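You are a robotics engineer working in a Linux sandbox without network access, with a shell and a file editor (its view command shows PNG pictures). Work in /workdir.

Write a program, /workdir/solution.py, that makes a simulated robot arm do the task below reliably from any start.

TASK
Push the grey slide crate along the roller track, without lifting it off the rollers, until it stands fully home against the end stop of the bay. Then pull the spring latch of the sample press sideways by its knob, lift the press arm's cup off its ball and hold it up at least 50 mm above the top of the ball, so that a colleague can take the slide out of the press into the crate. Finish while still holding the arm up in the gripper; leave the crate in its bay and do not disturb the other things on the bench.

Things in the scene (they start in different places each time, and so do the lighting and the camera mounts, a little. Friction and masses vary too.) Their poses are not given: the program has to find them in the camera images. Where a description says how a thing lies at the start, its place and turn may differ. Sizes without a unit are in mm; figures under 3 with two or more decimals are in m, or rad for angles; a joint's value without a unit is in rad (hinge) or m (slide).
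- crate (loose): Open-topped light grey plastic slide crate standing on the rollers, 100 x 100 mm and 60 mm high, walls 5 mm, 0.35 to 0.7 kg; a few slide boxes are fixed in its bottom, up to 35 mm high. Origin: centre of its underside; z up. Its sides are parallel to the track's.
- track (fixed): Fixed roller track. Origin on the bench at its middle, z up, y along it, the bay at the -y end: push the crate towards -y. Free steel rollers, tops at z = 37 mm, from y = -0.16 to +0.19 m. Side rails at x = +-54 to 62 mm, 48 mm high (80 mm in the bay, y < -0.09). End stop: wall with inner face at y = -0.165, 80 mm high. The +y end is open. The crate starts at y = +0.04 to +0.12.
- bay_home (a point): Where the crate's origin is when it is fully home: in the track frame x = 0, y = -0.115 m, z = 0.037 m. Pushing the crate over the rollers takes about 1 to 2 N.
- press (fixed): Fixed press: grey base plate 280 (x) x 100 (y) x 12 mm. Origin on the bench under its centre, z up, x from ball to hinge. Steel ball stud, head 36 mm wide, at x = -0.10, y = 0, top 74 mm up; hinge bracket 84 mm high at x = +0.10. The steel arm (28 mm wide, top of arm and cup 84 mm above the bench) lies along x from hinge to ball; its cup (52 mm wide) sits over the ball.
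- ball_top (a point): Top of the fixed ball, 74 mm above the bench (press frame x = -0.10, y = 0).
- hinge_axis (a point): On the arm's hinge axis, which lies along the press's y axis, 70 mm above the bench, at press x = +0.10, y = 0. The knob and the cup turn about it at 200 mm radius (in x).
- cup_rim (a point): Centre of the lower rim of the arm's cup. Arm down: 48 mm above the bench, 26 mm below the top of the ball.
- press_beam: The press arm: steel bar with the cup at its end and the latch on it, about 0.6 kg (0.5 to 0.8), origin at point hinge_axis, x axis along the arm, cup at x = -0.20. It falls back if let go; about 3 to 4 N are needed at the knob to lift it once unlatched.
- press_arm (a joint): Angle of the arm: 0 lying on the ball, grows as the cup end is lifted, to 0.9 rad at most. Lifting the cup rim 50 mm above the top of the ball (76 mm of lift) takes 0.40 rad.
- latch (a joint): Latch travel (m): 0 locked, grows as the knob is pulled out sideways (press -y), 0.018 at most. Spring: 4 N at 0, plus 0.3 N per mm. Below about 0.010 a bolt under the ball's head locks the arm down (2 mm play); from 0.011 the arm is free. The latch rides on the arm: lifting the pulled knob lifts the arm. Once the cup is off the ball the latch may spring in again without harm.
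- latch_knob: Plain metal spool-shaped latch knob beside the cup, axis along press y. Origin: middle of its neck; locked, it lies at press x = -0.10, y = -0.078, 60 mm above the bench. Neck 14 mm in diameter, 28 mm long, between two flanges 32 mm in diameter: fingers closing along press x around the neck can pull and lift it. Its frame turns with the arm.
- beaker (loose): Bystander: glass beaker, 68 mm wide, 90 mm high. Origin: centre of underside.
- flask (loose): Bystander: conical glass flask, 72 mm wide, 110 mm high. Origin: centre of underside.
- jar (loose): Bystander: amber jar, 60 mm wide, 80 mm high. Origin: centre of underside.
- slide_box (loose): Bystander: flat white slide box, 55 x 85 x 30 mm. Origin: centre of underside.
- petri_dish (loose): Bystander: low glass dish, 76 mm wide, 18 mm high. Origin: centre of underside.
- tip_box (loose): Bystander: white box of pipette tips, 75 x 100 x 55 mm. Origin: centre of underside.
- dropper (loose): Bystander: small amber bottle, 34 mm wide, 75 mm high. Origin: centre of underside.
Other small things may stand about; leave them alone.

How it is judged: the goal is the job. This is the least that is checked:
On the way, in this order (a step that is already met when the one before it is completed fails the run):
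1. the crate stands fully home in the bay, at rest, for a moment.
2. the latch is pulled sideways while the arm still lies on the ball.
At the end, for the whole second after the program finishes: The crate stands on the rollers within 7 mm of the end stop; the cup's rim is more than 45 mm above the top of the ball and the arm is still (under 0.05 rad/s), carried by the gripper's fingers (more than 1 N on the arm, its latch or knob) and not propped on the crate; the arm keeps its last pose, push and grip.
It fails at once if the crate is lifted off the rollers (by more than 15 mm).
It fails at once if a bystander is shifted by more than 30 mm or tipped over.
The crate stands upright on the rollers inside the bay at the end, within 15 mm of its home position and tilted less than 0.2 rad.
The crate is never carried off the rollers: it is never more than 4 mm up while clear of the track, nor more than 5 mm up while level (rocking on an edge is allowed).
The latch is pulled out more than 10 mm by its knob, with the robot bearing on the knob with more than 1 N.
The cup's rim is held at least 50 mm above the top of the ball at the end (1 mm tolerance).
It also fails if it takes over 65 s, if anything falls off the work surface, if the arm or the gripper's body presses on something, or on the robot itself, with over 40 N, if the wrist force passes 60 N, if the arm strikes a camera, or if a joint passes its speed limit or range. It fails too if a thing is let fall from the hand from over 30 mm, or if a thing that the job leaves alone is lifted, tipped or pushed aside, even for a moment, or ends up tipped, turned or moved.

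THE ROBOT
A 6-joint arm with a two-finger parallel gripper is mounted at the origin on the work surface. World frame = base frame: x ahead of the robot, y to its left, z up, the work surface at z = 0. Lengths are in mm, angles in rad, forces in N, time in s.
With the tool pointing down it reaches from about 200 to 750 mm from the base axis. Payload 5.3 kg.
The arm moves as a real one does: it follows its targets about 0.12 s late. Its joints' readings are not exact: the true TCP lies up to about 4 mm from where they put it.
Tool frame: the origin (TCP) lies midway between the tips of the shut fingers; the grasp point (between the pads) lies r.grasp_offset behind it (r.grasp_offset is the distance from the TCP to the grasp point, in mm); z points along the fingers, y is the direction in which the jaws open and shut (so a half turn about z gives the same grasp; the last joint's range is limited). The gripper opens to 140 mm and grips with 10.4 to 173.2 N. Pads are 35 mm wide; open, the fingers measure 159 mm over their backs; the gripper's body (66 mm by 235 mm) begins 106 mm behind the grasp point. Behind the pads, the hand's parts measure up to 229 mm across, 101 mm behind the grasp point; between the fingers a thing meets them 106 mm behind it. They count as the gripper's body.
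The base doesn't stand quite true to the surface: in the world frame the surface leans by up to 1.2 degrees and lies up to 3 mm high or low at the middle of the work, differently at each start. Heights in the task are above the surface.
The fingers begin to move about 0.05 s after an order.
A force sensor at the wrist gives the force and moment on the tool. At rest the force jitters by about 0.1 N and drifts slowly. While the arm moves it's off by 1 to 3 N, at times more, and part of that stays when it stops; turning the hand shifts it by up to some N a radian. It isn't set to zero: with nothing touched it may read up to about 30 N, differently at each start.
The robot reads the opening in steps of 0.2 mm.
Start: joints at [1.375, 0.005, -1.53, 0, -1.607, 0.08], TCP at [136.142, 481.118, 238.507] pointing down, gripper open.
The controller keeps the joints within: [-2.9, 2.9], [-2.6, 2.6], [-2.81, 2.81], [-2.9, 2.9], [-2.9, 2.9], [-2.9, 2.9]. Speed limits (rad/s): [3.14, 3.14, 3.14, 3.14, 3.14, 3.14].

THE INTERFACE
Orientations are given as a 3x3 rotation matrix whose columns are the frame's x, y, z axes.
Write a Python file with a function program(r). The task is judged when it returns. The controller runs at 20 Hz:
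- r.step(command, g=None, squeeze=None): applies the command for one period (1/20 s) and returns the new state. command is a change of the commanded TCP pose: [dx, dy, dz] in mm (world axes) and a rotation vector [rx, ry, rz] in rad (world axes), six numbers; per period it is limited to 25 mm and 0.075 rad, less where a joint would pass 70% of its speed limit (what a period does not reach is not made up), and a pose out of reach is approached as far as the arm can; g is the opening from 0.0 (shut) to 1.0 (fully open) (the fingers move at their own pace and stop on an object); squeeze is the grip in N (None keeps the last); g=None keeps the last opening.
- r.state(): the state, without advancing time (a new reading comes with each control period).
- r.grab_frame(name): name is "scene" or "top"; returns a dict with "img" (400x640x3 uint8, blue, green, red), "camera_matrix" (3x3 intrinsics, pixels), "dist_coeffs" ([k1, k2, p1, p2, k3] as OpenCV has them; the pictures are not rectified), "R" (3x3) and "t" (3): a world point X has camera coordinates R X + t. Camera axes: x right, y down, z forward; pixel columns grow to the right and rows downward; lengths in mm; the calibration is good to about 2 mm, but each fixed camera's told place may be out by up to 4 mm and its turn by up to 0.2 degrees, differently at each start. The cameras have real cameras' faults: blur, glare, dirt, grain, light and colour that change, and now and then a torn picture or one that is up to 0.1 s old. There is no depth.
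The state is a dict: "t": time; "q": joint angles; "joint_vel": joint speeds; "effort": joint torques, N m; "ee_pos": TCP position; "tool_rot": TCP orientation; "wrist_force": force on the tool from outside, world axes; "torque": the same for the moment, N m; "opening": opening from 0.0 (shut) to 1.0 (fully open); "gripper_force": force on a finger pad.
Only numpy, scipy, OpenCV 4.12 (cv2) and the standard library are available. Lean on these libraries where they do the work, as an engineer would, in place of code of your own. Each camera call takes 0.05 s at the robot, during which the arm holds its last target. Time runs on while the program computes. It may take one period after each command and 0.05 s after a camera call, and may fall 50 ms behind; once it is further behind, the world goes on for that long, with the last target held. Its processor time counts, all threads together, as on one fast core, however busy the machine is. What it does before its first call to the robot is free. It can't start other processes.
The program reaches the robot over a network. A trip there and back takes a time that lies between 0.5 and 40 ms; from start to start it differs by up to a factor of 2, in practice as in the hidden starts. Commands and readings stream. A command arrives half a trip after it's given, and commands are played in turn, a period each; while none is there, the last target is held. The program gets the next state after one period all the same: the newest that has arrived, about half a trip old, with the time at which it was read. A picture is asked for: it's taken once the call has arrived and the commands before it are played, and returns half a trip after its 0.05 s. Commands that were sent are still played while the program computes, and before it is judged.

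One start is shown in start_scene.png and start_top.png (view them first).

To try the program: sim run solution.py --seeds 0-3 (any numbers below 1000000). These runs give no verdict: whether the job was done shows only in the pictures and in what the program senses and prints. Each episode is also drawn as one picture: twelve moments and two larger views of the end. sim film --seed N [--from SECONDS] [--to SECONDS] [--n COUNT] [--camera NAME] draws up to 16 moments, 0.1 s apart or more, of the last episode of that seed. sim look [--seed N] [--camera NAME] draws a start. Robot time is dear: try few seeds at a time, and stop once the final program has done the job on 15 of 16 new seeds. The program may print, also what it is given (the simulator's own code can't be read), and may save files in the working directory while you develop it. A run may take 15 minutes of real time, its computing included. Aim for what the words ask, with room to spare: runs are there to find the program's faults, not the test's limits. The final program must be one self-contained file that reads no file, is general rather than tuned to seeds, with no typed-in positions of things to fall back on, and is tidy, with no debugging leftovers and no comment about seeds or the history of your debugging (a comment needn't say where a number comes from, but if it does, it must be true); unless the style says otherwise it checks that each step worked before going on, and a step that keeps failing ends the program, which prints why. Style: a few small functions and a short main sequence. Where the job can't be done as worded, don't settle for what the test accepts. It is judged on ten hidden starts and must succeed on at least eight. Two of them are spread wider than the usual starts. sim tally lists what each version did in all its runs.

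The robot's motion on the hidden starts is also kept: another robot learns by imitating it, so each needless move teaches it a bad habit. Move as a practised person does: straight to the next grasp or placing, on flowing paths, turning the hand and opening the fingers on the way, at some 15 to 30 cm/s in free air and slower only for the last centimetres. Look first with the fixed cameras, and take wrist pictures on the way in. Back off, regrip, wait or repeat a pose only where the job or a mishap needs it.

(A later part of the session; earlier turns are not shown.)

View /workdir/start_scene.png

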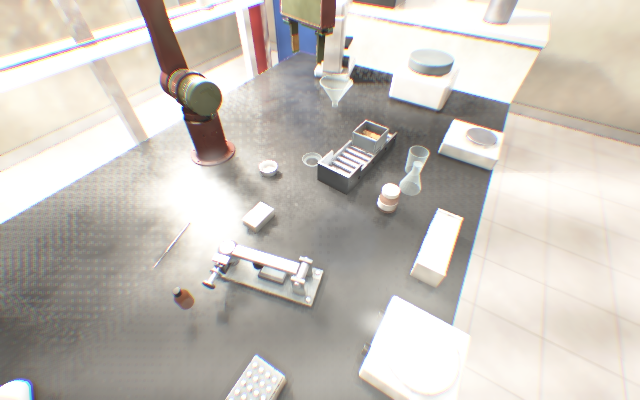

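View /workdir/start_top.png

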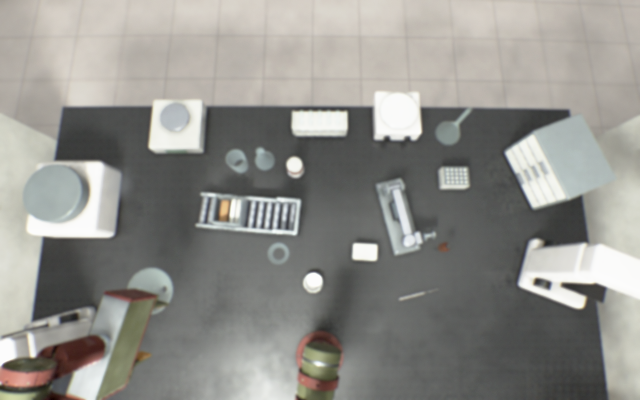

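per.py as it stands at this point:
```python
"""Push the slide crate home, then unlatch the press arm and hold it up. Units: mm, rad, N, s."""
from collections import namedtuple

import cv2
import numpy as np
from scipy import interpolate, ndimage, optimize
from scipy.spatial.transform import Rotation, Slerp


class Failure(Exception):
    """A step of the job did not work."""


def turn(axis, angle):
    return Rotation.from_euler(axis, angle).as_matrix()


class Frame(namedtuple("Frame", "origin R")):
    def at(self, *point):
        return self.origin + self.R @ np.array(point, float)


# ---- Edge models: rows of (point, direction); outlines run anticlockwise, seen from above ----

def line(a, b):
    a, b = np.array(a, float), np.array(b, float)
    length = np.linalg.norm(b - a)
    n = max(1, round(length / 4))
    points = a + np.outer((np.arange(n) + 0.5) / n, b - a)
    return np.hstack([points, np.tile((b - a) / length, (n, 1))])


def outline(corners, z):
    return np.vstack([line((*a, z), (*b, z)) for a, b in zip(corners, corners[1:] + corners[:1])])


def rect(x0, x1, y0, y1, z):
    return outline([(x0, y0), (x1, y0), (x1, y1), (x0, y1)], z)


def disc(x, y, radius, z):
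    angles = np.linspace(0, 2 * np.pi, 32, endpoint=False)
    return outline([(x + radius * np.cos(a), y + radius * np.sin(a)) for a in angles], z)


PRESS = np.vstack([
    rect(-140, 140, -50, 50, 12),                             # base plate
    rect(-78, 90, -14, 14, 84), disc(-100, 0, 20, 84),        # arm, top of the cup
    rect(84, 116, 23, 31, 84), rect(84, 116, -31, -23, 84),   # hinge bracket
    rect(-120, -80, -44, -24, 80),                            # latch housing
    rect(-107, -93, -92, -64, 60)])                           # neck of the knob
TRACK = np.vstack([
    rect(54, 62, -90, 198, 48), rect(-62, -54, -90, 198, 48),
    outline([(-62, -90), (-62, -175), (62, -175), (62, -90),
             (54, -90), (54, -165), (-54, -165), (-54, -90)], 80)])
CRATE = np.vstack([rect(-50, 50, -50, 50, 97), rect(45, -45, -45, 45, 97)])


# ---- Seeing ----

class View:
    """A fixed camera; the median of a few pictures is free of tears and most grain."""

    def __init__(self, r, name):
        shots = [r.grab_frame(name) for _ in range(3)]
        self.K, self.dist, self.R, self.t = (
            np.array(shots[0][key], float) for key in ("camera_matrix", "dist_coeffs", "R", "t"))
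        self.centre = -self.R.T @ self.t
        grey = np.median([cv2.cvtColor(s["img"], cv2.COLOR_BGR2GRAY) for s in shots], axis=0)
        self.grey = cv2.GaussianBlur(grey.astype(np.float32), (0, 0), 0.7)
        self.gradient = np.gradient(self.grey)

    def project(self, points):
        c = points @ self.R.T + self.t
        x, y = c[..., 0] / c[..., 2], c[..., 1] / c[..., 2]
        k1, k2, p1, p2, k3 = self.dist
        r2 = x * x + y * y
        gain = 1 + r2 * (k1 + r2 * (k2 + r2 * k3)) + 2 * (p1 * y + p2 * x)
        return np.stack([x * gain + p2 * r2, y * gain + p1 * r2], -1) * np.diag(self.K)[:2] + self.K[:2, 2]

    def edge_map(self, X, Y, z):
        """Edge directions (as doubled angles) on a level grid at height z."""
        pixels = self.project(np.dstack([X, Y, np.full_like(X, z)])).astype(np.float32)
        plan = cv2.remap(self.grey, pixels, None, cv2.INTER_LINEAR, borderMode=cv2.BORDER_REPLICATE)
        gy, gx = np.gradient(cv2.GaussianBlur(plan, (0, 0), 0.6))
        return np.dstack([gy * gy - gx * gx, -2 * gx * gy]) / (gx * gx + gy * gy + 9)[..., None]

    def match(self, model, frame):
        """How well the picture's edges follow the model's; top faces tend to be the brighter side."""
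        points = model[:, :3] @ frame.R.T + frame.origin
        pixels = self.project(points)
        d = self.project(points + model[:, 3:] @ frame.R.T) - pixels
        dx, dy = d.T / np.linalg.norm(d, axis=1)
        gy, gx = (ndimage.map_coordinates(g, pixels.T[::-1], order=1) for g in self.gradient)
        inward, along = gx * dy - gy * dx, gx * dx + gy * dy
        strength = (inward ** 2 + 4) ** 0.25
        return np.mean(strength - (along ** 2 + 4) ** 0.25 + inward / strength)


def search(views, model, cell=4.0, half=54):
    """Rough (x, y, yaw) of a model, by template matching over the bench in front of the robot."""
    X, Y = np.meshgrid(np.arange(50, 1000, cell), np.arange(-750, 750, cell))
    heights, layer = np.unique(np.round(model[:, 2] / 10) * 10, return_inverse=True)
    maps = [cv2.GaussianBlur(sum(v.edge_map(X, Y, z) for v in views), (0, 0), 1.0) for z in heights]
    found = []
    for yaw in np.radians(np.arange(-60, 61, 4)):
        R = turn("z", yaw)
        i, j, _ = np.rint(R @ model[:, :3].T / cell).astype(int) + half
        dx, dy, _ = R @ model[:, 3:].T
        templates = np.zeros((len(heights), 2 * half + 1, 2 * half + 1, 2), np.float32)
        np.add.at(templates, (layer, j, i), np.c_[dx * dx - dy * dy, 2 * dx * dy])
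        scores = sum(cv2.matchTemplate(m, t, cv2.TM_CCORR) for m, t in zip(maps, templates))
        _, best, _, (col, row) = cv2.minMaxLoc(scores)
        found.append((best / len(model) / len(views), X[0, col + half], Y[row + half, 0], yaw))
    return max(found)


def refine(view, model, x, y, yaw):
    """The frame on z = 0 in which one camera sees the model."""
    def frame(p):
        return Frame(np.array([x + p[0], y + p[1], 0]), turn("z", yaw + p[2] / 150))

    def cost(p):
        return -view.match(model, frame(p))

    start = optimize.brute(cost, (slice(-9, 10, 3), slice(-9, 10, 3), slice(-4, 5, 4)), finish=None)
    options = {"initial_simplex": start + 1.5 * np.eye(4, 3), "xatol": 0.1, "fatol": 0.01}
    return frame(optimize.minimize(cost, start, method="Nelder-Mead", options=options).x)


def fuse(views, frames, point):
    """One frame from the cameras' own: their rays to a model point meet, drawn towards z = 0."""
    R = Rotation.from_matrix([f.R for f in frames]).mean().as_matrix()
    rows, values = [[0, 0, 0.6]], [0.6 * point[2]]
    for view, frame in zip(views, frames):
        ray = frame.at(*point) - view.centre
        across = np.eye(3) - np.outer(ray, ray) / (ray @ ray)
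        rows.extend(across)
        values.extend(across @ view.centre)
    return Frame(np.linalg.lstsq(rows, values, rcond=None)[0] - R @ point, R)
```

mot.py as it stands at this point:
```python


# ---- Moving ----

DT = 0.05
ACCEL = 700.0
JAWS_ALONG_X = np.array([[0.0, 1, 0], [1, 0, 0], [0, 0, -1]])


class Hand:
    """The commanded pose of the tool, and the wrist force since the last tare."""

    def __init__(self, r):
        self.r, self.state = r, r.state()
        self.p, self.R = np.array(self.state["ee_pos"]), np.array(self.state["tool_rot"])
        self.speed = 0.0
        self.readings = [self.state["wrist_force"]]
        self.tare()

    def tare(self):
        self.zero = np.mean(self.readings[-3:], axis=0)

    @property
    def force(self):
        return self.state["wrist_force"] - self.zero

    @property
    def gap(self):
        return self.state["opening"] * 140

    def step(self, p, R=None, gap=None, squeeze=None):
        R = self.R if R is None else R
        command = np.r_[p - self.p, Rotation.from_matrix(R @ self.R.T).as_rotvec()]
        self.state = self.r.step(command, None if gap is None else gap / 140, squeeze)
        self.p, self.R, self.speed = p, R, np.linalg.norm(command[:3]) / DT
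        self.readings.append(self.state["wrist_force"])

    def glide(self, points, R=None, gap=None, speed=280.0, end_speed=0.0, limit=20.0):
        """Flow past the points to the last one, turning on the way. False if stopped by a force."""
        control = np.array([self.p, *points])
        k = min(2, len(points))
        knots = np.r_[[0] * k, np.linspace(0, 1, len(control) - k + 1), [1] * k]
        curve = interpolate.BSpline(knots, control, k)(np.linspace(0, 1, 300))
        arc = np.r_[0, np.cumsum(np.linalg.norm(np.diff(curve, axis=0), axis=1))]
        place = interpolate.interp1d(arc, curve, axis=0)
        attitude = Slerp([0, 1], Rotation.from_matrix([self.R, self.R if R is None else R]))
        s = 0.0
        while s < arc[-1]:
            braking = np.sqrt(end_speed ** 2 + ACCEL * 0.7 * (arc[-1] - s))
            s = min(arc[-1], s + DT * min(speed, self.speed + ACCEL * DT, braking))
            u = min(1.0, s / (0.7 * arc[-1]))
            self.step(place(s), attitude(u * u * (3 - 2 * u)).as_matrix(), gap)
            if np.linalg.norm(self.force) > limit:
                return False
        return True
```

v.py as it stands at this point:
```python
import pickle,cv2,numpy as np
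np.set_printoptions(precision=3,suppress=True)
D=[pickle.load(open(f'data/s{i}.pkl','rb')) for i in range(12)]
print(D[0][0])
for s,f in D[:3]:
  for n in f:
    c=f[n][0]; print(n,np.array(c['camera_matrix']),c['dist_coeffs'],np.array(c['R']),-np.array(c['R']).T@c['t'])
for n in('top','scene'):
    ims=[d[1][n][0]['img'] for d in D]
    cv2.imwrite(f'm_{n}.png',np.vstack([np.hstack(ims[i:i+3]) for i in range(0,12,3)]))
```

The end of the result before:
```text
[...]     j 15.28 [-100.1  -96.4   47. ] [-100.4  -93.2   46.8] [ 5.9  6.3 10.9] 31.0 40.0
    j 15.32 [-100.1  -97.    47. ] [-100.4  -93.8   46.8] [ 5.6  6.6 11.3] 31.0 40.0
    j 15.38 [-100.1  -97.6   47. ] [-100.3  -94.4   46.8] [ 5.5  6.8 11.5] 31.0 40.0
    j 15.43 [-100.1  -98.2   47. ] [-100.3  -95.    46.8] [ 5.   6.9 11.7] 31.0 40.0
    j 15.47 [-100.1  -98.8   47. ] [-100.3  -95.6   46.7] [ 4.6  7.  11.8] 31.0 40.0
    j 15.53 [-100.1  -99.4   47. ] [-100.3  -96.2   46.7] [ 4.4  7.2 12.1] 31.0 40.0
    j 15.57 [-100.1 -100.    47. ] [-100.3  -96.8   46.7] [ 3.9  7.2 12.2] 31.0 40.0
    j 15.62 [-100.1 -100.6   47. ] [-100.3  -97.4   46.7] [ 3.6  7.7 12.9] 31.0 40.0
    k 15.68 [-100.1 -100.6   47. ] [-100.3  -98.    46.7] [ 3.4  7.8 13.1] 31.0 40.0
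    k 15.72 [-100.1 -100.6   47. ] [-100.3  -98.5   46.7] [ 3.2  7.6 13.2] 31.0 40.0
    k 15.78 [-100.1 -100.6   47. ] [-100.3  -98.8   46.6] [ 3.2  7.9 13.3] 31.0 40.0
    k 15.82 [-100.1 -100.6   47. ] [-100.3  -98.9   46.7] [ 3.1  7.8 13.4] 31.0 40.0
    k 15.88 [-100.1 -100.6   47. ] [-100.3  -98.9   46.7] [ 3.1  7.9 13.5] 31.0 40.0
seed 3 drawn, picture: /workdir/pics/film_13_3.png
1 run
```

```bash
cd /workdir; cat > v3.py <<'E'
import pickle,cv2,numpy as np
P=pickle.load(open('probe.pkl','rb'));o=[]
for s,fs in P:
    f=fs[0];im=np.mean([k['img'] for k in fs],0).astype(np.uint8)
    c=np.array(f['camera_matrix'])@(np.array(f['R'])@s['ee_pos']+f['t']);x,y=(c[:2]/c[2]).astype(int)
    o.append(cv2.resize(im[y-70:y+30,x-50:x+50],None,fx=6,fy=6,interpolation=cv2.INTER_CUBIC))
cv2.imwrite('z.png',np.vstack([np.hstack(o[:2]),np.hstack(o[3:5])]))
E
python3 v3.py
```

View /workdir/z.png

View /workdir/pics/film_13_3.png

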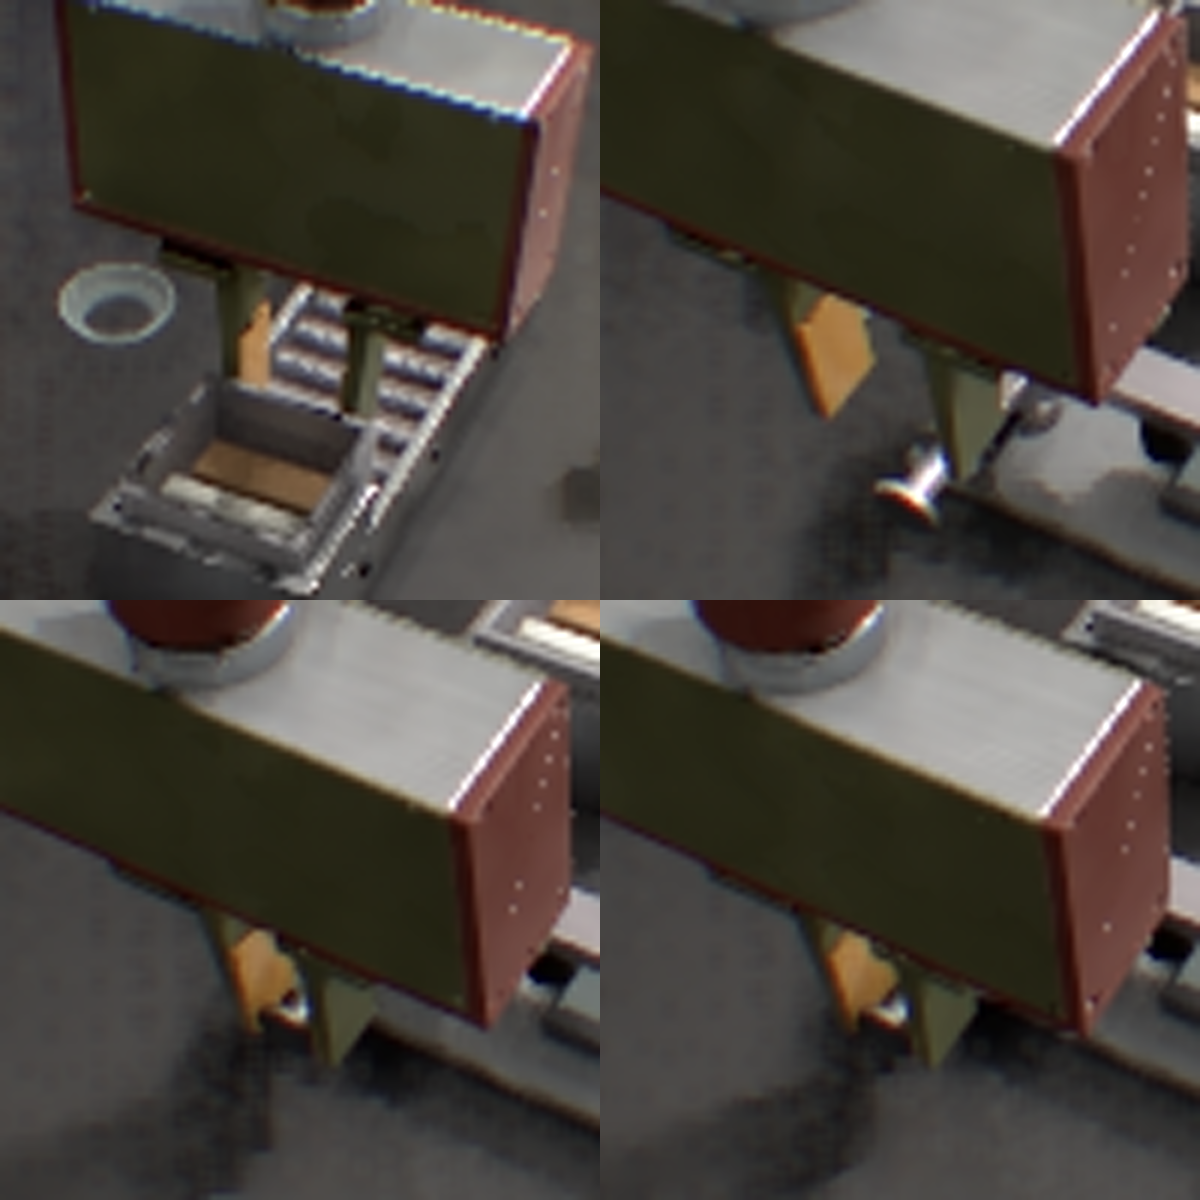

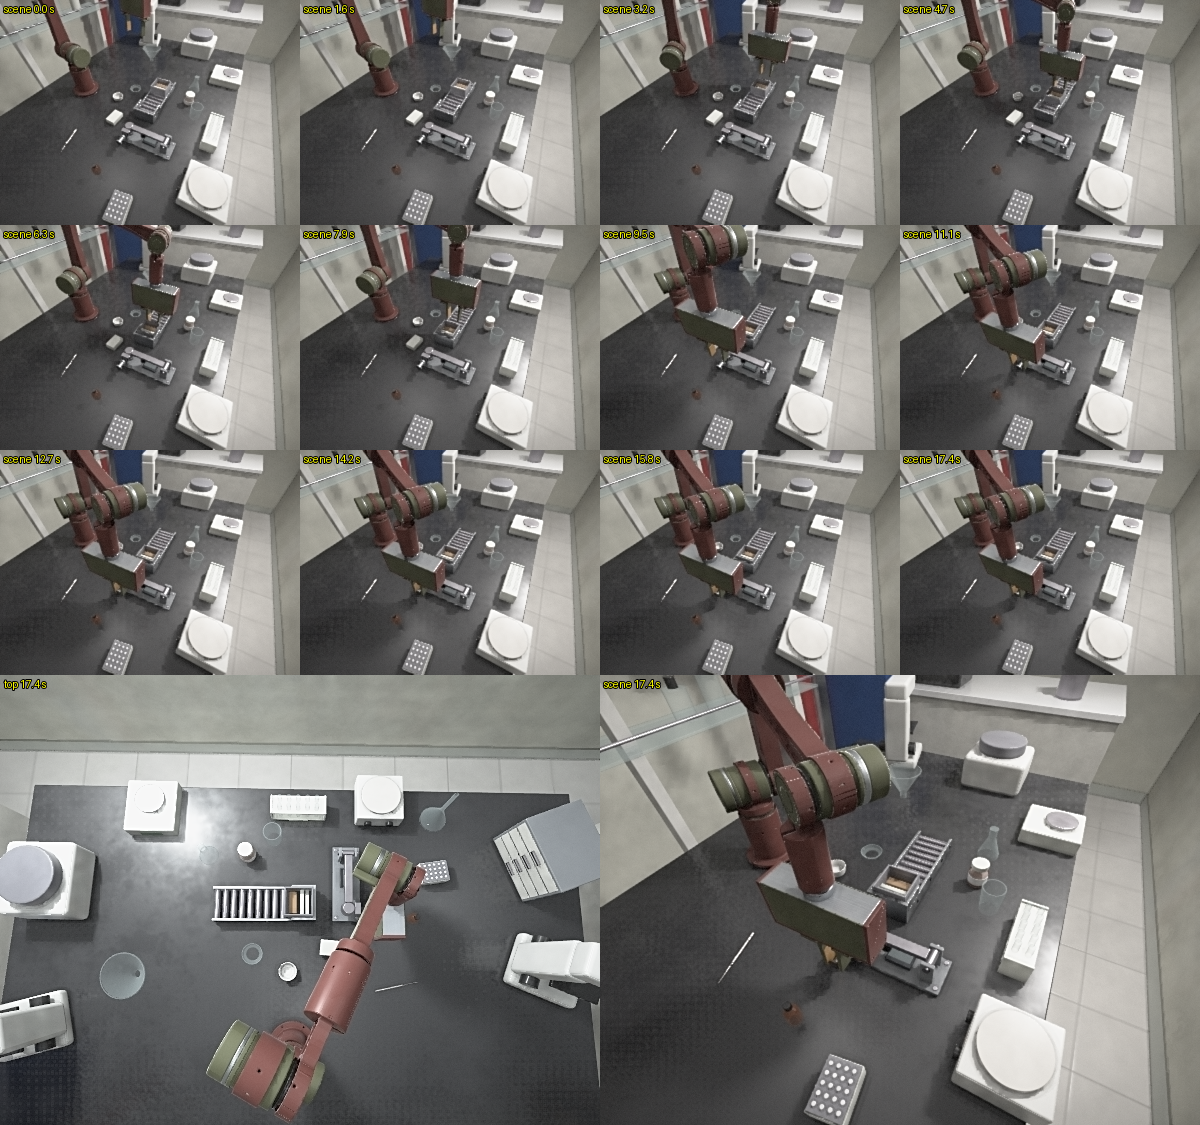

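```bash
cd /workdir; python3 - <<'E'
s=open('per.py').read()
s=s.replace('''        grey = np.median([cv2.cvtColor(s["img"], cv2.COLOR_BGR2GRAY) for s in shots], axis=0)
        self.grey = cv2.GaussianBlur(grey.astype(np.float32), (0, 0), 0.7)
''','''        img = np.median([s["img"] for s in shots], axis=0).astype(np.float32)
        self.redness = img[..., 2] - img[..., 0]
        self.grey = cv2.GaussianBlur(cv2.cvtColor(img, cv2.COLOR_BGR2GRAY), (0, 0), 0.7)
''')
s=s.replace('''

def search(''','''
    def amber(self, frame, y):
        """Mean redness of a strip across the track, at the height of the crate's slide boxes."""
        pixels = self.project(rect(-25, 25, y - 6, y + 6, 70)[:, :3] @ frame.R.T + frame.origin)
        return ndimage.map_coordinates(self.redness, pixels.T[::-1], order=1).mean()


def search(''')
s+='''

def locate(views, model, name):
    """A fixture's frame in the world, and its frame as each camera sees it."""
    score, *rough = search(views, model)
    if score < 0.3:
        raise Failure(f"the {name} is not to be seen")
    frames = [refine(view, model, *rough) for view in views]
    if np.linalg.norm(frames[0].origin - frames[1].origin) > 22:
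        raise Failure(f"the cameras disagree about the {name}")
    return fuse(views, frames, model[:, :3].mean(axis=0)), frames


def find_crate(views, frames):
    """The crate's y on the track, from its rim and from the amber slide box that the top camera sees."""
    def score(y):
        rim = sum(v.match(CRATE, Frame(f.at(0, y, 0), f.R)) for v, f in zip(views, frames))
        ahead, box, behind = (views[0].amber(frames[0], y + offset) for offset in (-12, 15, 42))
        return rim + (box - max(ahead, behind)) / 20

    return max(np.arange(0.0, 160, 2), key=score)


def survey(r):
    views = [View(r, name) for name in CAMERAS]
    track, frames = locate(views, TRACK, "track")
    press, _ = locate(views, PRESS, "press")
    return track, find_crate(views, frames), press
'''
s=s.replace('''

class Failure''','''
CAMERAS = ("top", "scene")
DT = 0.05
ACCEL, BRAKE = 700.0, 350.0
FULL_GAP, WORK_GAP = 140.0, 54.0
HALF_PAD = 17.5
JAWS_ALONG_X = np.array([[0.0, 1, 0], [1, 0, 0], [0, 0, -1]])
TRIES = 3

CRATE_HOME = -115.0
PUSH_OFFSET = 50 + HALF_PAD     # from the crate's centre to the TCP that pushes it
PUSH_HEIGHT = 62.0
TRAVEL_HEIGHT = 170.0

KNOB = (-100.0, -77.0, 60.0)
KNOB_TO_HINGE = (200.0, 0.0, 10.0)
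FLANGE = 32.0                   # the pads are wider than the neck, so they grip the flanges
GRIP_DEPTH = 16.0               # fingertips beyond the knob's axis
LEAN = -0.3                     # the hand starts leaning back, as it then turns with the press arm
PULL = 15.5
LIFT_ANGLE = 0.51               # puts the cup's rim about 74 mm above the ball


class Failure''',1)
s+='''

# ---- Moving ----

def ease(u):
    u = min(u, 1.0)
    return u * u * (3 - 2 * u)


class Hand:
    """Keeps the commanded pose (p, R) of the tool, and gives the wrist force since the last tare."""

    def __init__(self, r):
        self.r, self.state = r, r.state()
        self.p, self.R, self.speed = self.position, np.array(self.state["tool_rot"]), 0.0
        self.tare()

    def tare(self):
        self.zero = np.array(self.state["wrist_force"])

    @property
    def force(self):
        return self.state["wrist_force"] - self.zero

    @property
    def position(self):
        return np.array(self.state["ee_pos"])

    @property
    def has_knob(self):
        return abs(self.state["opening"] * FULL_GAP - FLANGE) < 4 and self.state["gripper_force"] > 5

    def give(self, axis):
        """A small move that eases the force along an axis."""
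        return axis * np.clip(0.02 * (self.force @ axis), -0.5, 0.5)

    def step(self, p, R=None, gap=None, squeeze=None):
        R = self.R if R is None else R
        command = np.r_[p - self.p, Rotation.from_matrix(R @ self.R.T).as_rotvec()]
        self.state = self.r.step(command, None if gap is None else gap / FULL_GAP, squeeze)
        self.p, self.R, self.speed = p, R, np.linalg.norm(command[:3]) / DT

    def hold(self, seconds, **fingers):
        for _ in range(round(seconds / DT)):
            self.step(self.p, **fingers)

    def glide(self, points, R=None, gap=None, speed=280.0, end_speed=0.0, limit=15.0):
        """Curve past the points to the last one, turning on the way. False if a force stopped it."""
        control = np.array([self.p, *points])
        k = min(2, len(points))
        knots = np.r_[[0] * k, np.linspace(0, 1, len(control) - k + 1), [1] * k]
        curve = interpolate.BSpline(knots, control, k)(np.linspace(0, 1, 300))
        arc = np.r_[0, np.cumsum(np.linalg.norm(np.diff(curve, axis=0), axis=1))]
        place = interpolate.interp1d(arc, curve, axis=0)
        attitude = Slerp([0, 1], Rotation.from_matrix([self.R, self.R if R is None else R]))
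        stations, v = [0.0], self.speed
        while stations[-1] < arc[-1]:
            v = min(speed, v + ACCEL * DT, np.sqrt(end_speed ** 2 + 2 * BRAKE * (arc[-1] - stations[-1])))
            stations.append(stations[-1] + v * DT)
        for u in np.array(stations[1:]) / stations[-1]:
            self.step(place(u * arc[-1]), attitude(ease(u / 0.75)).as_matrix(), gap)
            if np.linalg.norm(self.force) > limit:
                self.step(self.position)
                self.hold(0.1)
                return False
        return True


# ---- The job ----

def push_crate(hand, track, crate_y):
    """Come down behind the crate and push it with the edges of both fingers until the stop is felt."""
    touch, home = crate_y + PUSH_OFFSET, CRATE_HOME + PUSH_OFFSET
    way_in = [track.at(0, touch + 24, z) for z in (230, 110, PUSH_HEIGHT)] + [track.at(0, touch, PUSH_HEIGHT)]
    if not hand.glide(way_in, track.R @ JAWS_ALONG_X, WORK_GAP, end_speed=50):
        raise Failure("the fingers met something on the way to the crate")
    for _ in range(TRIES):
        if hand.glide([track.at(0, home + 12, PUSH_HEIGHT)], speed=150, end_speed=15):
            hand.tare()
            if hand.glide([track.at(0, home - 15, PUSH_HEIGHT)], speed=20, limit=5):
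                raise Failure("no end stop was felt")
        y = (hand.position - track.origin) @ track.R[:, 1]
        if y < home + 10:
            return
        hand.glide([track.at(0, y + 15, PUSH_HEIGHT)], limit=30)
    raise Failure(f"the crate sticks {y - home:.0f} mm short of home")


def rise(hand, back):
    """Waypoints that leave a contact along `back` and climb to the travel height."""
    clear = hand.p + 10 * back + (0, 0, 8)
    return [clear, np.r_[clear[:2], TRAVEL_HEIGHT]]


def grasp_knob(hand, press, way_out):
    """Straddle the knob and close gently, letting it centre the hand."""
    R = press.R @ turn("y", LEAN) @ JAWS_ALONG_X
    grip = press.at(*KNOB) + GRIP_DEPTH * R[:, 2]
    if not hand.glide(way_out + [grip - d * R[:, 2] for d in (135, 50, 0)], R, WORK_GAP):
        raise Failure("the fingers met something on the way to the knob")
    hand.hold(0.1, gap=0, squeeze=12)
    hand.tare()
    for _ in range(20):
        hand.step(hand.p + hand.give(R[:, 1]))
        if hand.has_knob:
            hand.hold(0.1, gap=0, squeeze=50)
            return
    raise Failure("the fingers missed the knob")


def pull_latch(hand, press):
    """Draw the knob out by PULL as measured at the hand, yielding across the latch."""
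    x, y, z = press.R.T
    start = hand.position
    for i in range(60):
        left = PULL - (start - hand.position) @ y
        if not hand.has_knob:
            raise Failure("the knob slipped out while being pulled")
        if left < 1:
            return
        if hand.force @ y > 25:
            break
        hand.step(hand.p - y * min(0.5 * (i + 1), 1.5, 0.18 * left) + hand.give(x) + hand.give(z))
    raise Failure("the latch does not come out")


def lift_arm(hand, press, seconds=1.6):
    """Swing the knob about the hinge, turning the hand with it and yielding along the arm."""
    x, y, z = press.R.T
    hinge = hand.p - GRIP_DEPTH * hand.R[:, 2] + press.R @ KNOB_TO_HINGE
    start, passed = hand.position, []
    angles = [LIFT_ANGLE * ease(u) for u in np.linspace(0, 1, round(seconds / DT) + 1)]
    for change in np.diff(angles):
        passed.append((hand.p, hand.R))
        swing = Rotation.from_rotvec(change * y).as_matrix()
        x = swing @ x
        hand.step(hinge + swing @ (hand.p - hinge) + hand.give(x), swing @ hand.R)
        if np.linalg.norm(hand.force) > 30:
            for p, R in reversed(passed):
                hand.step(p, R)
            raise Failure("the press arm does not come free")
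    hand.hold(0.3)
    if not hand.has_knob or (hand.position - start) @ z < 85:
        raise Failure("the press arm is not held up")


def open_press(hand, press, track):
    """Unlatch and lift the arm; after a mishap let go, uncover the press and look again."""
    way_out = rise(hand, track.R[:, 1])
    for _ in range(TRIES):
        try:
            grasp_knob(hand, press, way_out)
            pull_latch(hand, press)
            lift_arm(hand, press)
            return
        except Failure as mishap:
            print("Mishap:", mishap)
        hand.hold(0.3, gap=WORK_GAP)
        hand.glide(rise(hand, -hand.R[:, 2]) + [track.at(0, 100, TRAVEL_HEIGHT)], JAWS_ALONG_X, limit=40)
        _, _, press = look(hand.r)
        hand.tare()
        way_out = []
    raise Failure("the press could not be opened")


def look(r):
    for _ in range(TRIES - 1):
        with suppress(Failure):
            return survey(r)
    return survey(r)


def program(r):
    try:
        track, crate_y, press = look(r)
        hand = Hand(r)
        push_crate(hand, track, crate_y)
        open_press(hand, press, track)
        print("The crate is home and the press arm is held up.")
    except Failure as reason:
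        print("Stopped:", reason)
'''
s=s.replace("from collections import namedtuple\n","from collections import namedtuple\nfrom contextlib import suppress\n")
open('solution.py','w').write(s)
E
cat > logtail.py <<'E'

import pickle,hashlib
_prog=program
def program(r):
    L=dict(steps=[],frames={'top':[],'scene':[]},look=[]); ph=['']
    class W:
        def state(s): return r.state()
        def grab_frame(s,n):
            f=r.grab_frame(n); L['frames'][n].append(f); return f
        def step(s,c,g=None,q=None):
            st=r.step(c,g,q); L['steps'].append((ph[0],c,st)); return st
    def wrap(n):
        f=globals()[n]
        def g(*a):
            ph[0]=n; o=f(*a)
            if n=='look': L['look'].append((tuple(o[0]),o[1],tuple(o[2])))
            return o
        globals()[n]=g
    for n in('look','push_crate','grasp_knob','pull_latch','lift_arm'): wrap(n)
    w=W(); _prog(w); ph[0]='after'
    for i in range(20): w.step(np.zeros(6))
    L['end']={n:[r.grab_frame(n) for i in range(3)] for n in CAMERAS}
    h=hashlib.md5(np.array(L['end']['top'][0]['t']).tobytes()).hexdigest()[:6]
    pickle.dump(L,open(f'logs/{h}.pkl','wb')); print('ID',h)
E
cat > go.sh <<'E'
mkdir -p logs; cat solution.py $2 logtail.py > dev.py; sim run dev.py --seeds $1 > out.txt; grep -v -e printed -e '  ID' out.txt
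awk '/^seed [0-9]+:/{s=$2; sub(":","",s)} /ID /{print "mv logs/"$2".pkl logs/s"s".pkl"}' out.txt | sh
E
cat > t5.py <<'E'
from solution import *
import pickle
class Rb:
    def __init__(s,f): s.f={k:list(v) for k,v in f.items()}
    def grab_frame(s,n): return s.f[n].pop(0)
if __name__=='__main__':
  print([float(survey(Rb(pickle.load(open(f'data/s{i}.pkl','rb'))[1]))[1]) for i in range(12)])
E
cat > tr.py <<'E'
import pickle,sys,numpy as np
np.set_printoptions(precision=1,suppress=True)
L=pickle.load(open(f'logs/s{sys.argv[1]}.pkl','rb'));T,y,P=L['look'][0];f0=L['steps'][0][2]['wrist_force']
for i,(ph,c,s) in enumerate(L['steps']):
    o,R=T if ph=='push_crate' else P; v=np.linalg.norm(c[:3])*20
    if i%(4 if v>100 or ph=='after' else 2)==0: print(ph[:5],round(s['t'],2),round(v),(s['ee_pos']-o)@R,(s['wrist_force']-f0)@R,round(s['opening']*140,1),round(s['gripper_force']))
print(s['q'])
E
python3 t5.py; sh go.sh 11; python3 tr.py 11
```

```text
[120.0, 76.0, 108.0, 76.0, 72.0, 76.0, 94.0, 114.0, 70.0, 118.0, 58.0, 116.0]
seed 11: ran (15.5 s, 0.89 s of it while the program computed)
  peaks (forces smoothed over 0.04 s; joint_speed as a share of its limit): {'wrist_N': 28.07, 'joint_speed': 0.28}
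    The crate is home and the press arm is held up.
seed 11 drawn, picture: /workdir/pics/film_14_11.png
1 run
push_ 1.29 35 [-506.9  238.6  239.8] [0. 0. 0.] 140.0 0
push_ 1.49 174 [-497.9  237.1  239.8] [-1.  -1.4  0.2] 95.4 0
push_ 1.69 279 [-461.5  234.4  239.4] [-1.5  0.5  0.2] 55.3 0
push_ 1.89 279 [-407.8  230.3  237.9] [-0.2 -0.1  0.4] 53.9 0
push_ 2.09 279 [-352.6  226.6  235.9] [0.1 0.  1.6] 53.9 0
push_ 2.29 279 [-297.   223.7  233.3] [ 0.3 -1.2  0.5] 53.9 0
push_ 2.49 279 [-240.6  222.   229.9] [ 0.3 -1.2  0.7] 53.9 0
push_ 2.69 279 [-183.7  220.5  225.5] [ 0.3 -0.1  0.7] 53.9 0
push_ 2.89 279 [-128.2  217.1  219.3] [0.6 0.1 0.7] 53.9 0
push_ 3.09 279 [-73.1 213.8 210.3] [ 0.4 -0.8  1.5] 53.9 0
push_ 3.29 272 [-20.3 210.6 193.3] [3.8 1.6 2.3] 53.9 0
push_ 3.49 241 [  0.2 208.  151.5] [ 1.6 -0.3  1.3] 53.9 0
push_ 3.69 168 [  0.9 208.4 105.1] [-0.8  0.8 -0.1] 53.9 0
push_ 3.89 93 [ -0.2 200.7  69.8] [ 0.9  1.1 -3.1] 53.9 0
push_ 3.99 54 [ -1.  191.3  60.8] [ 0.7 -0.2 -1.2] 53.9 0
push_ 4.09 124 [ -0.5 184.   59.8] [ 0.4 -0.6  0.2] 53.9 2
push_ 4.29 149 [ -0.  160.1  61.5] [-0.5  1.5 -2. ] 53.9 0
push_ 4.49 149 [  0.2 130.2  62.1] [ 0.1  1.1 -0.7] 53.9 1
push_ 4.69 149 [  0.4 100.3  62.3] [-0.2  0.9 -0.7] 53.9 1
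push_ 4.89 149 [ 0.4 70.1 62.6] [-0.1  1.2 -0.2] 53.9 1
push_ 5.09 149 [ 0.4 40.1 62.7] [-1.2  1.3  0.5] 53.9 1
push_ 5.29 149 [ 0.5 10.2 62.9] [0.2 1.3 1.6] 53.9 1
push_ 5.49 84 [  0.5 -17.8  62.9] [0.4 0.9 1.4] 53.9 1
push_ 5.59 44 [  0.4 -27.7  62.8] [-0.2 -0.   1.5] 53.9 1
push_ 5.69 20 [  0.3 -33.5  62.7] [0.1 0.5 1.4] 53.9 1
push_ 5.79 20 [  0.3 -36.2  62.6] [0.2 1.  1.6] 53.9 1
push_ 5.89 20 [  0.2 -38.2  62.5] [0.5 1.1 1.8] 53.9 1
push_ 5.99 20 [  0.2 -40.1  62.5] [0.6 1.1 1.2] 53.9 0
push_ 6.09 20 [  0.1 -42.2  62.4] [0.3 1.1 1.7] 53.9 1
push_ 6.19 20 [  0.2 -44.2  62.5] [0.2 1.3 1.5] 53.9 1
push_ 6.29 20 [  0.1 -46.2  62.5] [-0.1  1.2  2.3] 53.9 3
push_ 6.39 66 [  0.3 -46.2  62.6] [1.  7.5 0.3] 53.9 4
push_ 6.49 0 [  0.2 -46.2  62.6] [ 1.   5.9 -0.3] 53.9 3
grasp 6.59 70 [ 81.1 451.1  63.4] [ 1.8  5.8 -0.1] 53.9 3
grasp 6.69 140 [ 81.2 451.8  65. ] [ 0.2 -0.7 -2. ] 53.9 0
grasp 6.89 280 [ 81.4 458.6  93.9] [ 1.2  0.3 -0.6] 53.9 0
grasp 7.09 280 [ 77.8 450.5 141.1] [1.1 2.8 3.3] 53.9 0
grasp 7.29 280 [ 56.6 403.  162.1] [-0.5 -0.5  0.7] 53.9 0
grasp 7.49 280 [ 36.  351.5 169.9] [-0.8  0.7  0.4] 53.9 0
grasp 7.69 280 [ 15.7 297.5 174.3] [-0.2  1.   1.2] 53.9 0
grasp 7.89 280 [ -5.1 243.7 176.6] [-1.1 -0.3 -0.1] 53.9 0
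grasp 8.09 280 [-26.1 191.8 177.2] [-0.7  0.3  0.5] 53.9 0
grasp 8.29 280 [-46.9 140.  176.9] [ 0.9 -0.7  0.2] 53.9 0
grasp 8.49 280 [-67.3  88.1 176.1] [ 1.1 -0.8  0.2] 53.9 0
grasp 8.69 280 [-89.6  37.8 171.7] [0.  0.8 0.3] 53.9 0
grasp 8.89 280 [-107.1  -15.5  166.3] [ 0.  -0.5  1.3] 53.9 0
grasp 9.09 253 [-121.9  -62.8  148.6] [-2.6 -4.   2.6] 53.9 0
grasp 9.29 180 [-112.3  -79.   111.5] [-0.  -0.4 -0.4] 53.9 0
grasp 9.49 105 [-102.5  -80.2   78. ] [ 0.5  0.1 -0.6] 53.9 0
grasp 9.59 66 [-98.7 -79.8  64.7] [ 0.1 -0.1 -0.2] 53.9 0
grasp 9.69 22 [-96.5 -78.6  54.2] [ 0.2 -0.1 -0.9] 53.9 0
grasp 9.79 0 [-95.5 -77.7  48.5] [ 0.1 -0.  -0.5] 49.2 0
grasp 9.89 6 [-91.3 -77.6  48.2] [18.4  1.2 14.9] 31.4 16
grasp 9.99 0 [-91.  -77.5  48.2] [ 6.5 -3.8 15.6] 30.7 50
pull_ 10.09 21 [-91.1 -77.5  48.2] [ 6.8 -4.1 15.6] 30.7 50
pull_ 10.19 31 [-90.8 -77.7  47.9] [-1.4  4.7 23.8] 30.7 50
pull_ 10.29 32 [-90.5 -79.   47.9] [-10.2   4.6  26.3] 30.7 50
pull_ 10.39 32 [-90.6 -81.2  48.1] [-5.2  5.3 19.2] 30.7 50
pull_ 10.49 31 [-90.8 -83.7  48.3] [ 0.1  6.2 13.5] 30.7 50
pull_ 10.59 30 [-90.9 -86.2  48.4] [ 3.1  6.5 10.1] 30.7 50
pull_ 10.69 21 [-90.9 -88.6  48.5] [4.4 7.3 8.4] 30.7 50
pull_ 10.79 13 [-90.9 -90.6  48.5] [4.7 7.6 6.9] 30.7 50
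pull_ 10.89 7 [-90.9 -91.8  48.5] [4.5 7.9 6.3] 30.7 50
lift_ 10.99 6 [-90.9 -92.3  48.5] [4.2 8.  5.6] 30.7 50
lift_ 11.09 27 [-91.  -92.1  48.7] [4.  7.8 0.4] 30.7 50
lift_ 11.19 45 [-91.2 -91.1  49.7] [ 3.4  8.5 -2.1] 30.7 50
lift_ 11.29 61 [-91.6 -91.6  53.4] [ 4.8  8.  -1.7] 30.7 50
lift_ 11.39 73 [-92.  -91.8  58.8] [ 3.2  8.  -1.4] 30.7 50
lift_ 11.49 83 [-92.3 -91.8  65.4] [ 2.3  8.1 -1.3] 30.7 50
lift_ 11.59 89 [-92.4 -91.8  73.1] [ 1.2  8.3 -1.4] 30.7 50
lift_ 11.69 93 [-92.2 -91.8  81.5] [ 1.3  8.1 -0.8] 30.7 50
lift_ 11.79 93 [-91.5 -91.8  90.5] [0.8 7.9 0.4] 30.7 50
lift_ 11.89 91 [-90.4 -91.9  99.6] [-0.8  8.1  0.8] 30.7 50
lift_ 11.99 86 [-88.9 -92.  108.6] [-1.   9.5  1.1] 30.7 50
lift_ 12.09 78 [-87.1 -92.  117.2] [-1.1  8.5  1.7] 30.7 50
lift_ 12.19 67 [-85.1 -92.1 125.1] [-0.9  8.7  1.1] 30.7 50
lift_ 12.29 53 [-83.1 -92.2 131.9] [-1.1  8.3  1.6] 30.7 50
lift_ 12.39 37 [-81.2 -92.2 137.4] [-0.8  8.3  1.8] 30.7 50
lift_ 12.49 17 [-79.8 -92.2 141.4] [-1.   8.3  1.9] 30.7 50
lift_ 12.59 0 [-79.  -92.2 143.6] [-0.2  8.4  1.8] 30.7 50
lift_ 12.69 0 [-78.7 -92.2 144.3] [-0.5  8.4  0.8] 30.7 50
lift_ 12.79 0 [-78.6 -92.1 144.5] [-0.2  8.5  0.8] 30.7 50
after 12.89 0 [-78.6 -92.1 144.5] [-0.1  8.5  0.8] 30.7 50
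after 13.09 0 [-78.6 -92.1 144.5] [-0.   8.6  0.7] 30.7 50
after 13.29 0 [-78.6 -92.1 144.6] [-0.1  8.5  0.7] 30.7 50
after 13.49 0 [-78.6 -92.1 144.6] [-0.1  8.5  0.6] 30.7 50
after 13.69 0 [-78.6 -92.1 144.5] [-0.2  8.5  0.7] 30.7 50
[-0.6  0.5 -1.2 -0.1 -1.6 -2.2]
```

View /workdir/pics/film_14_11.png

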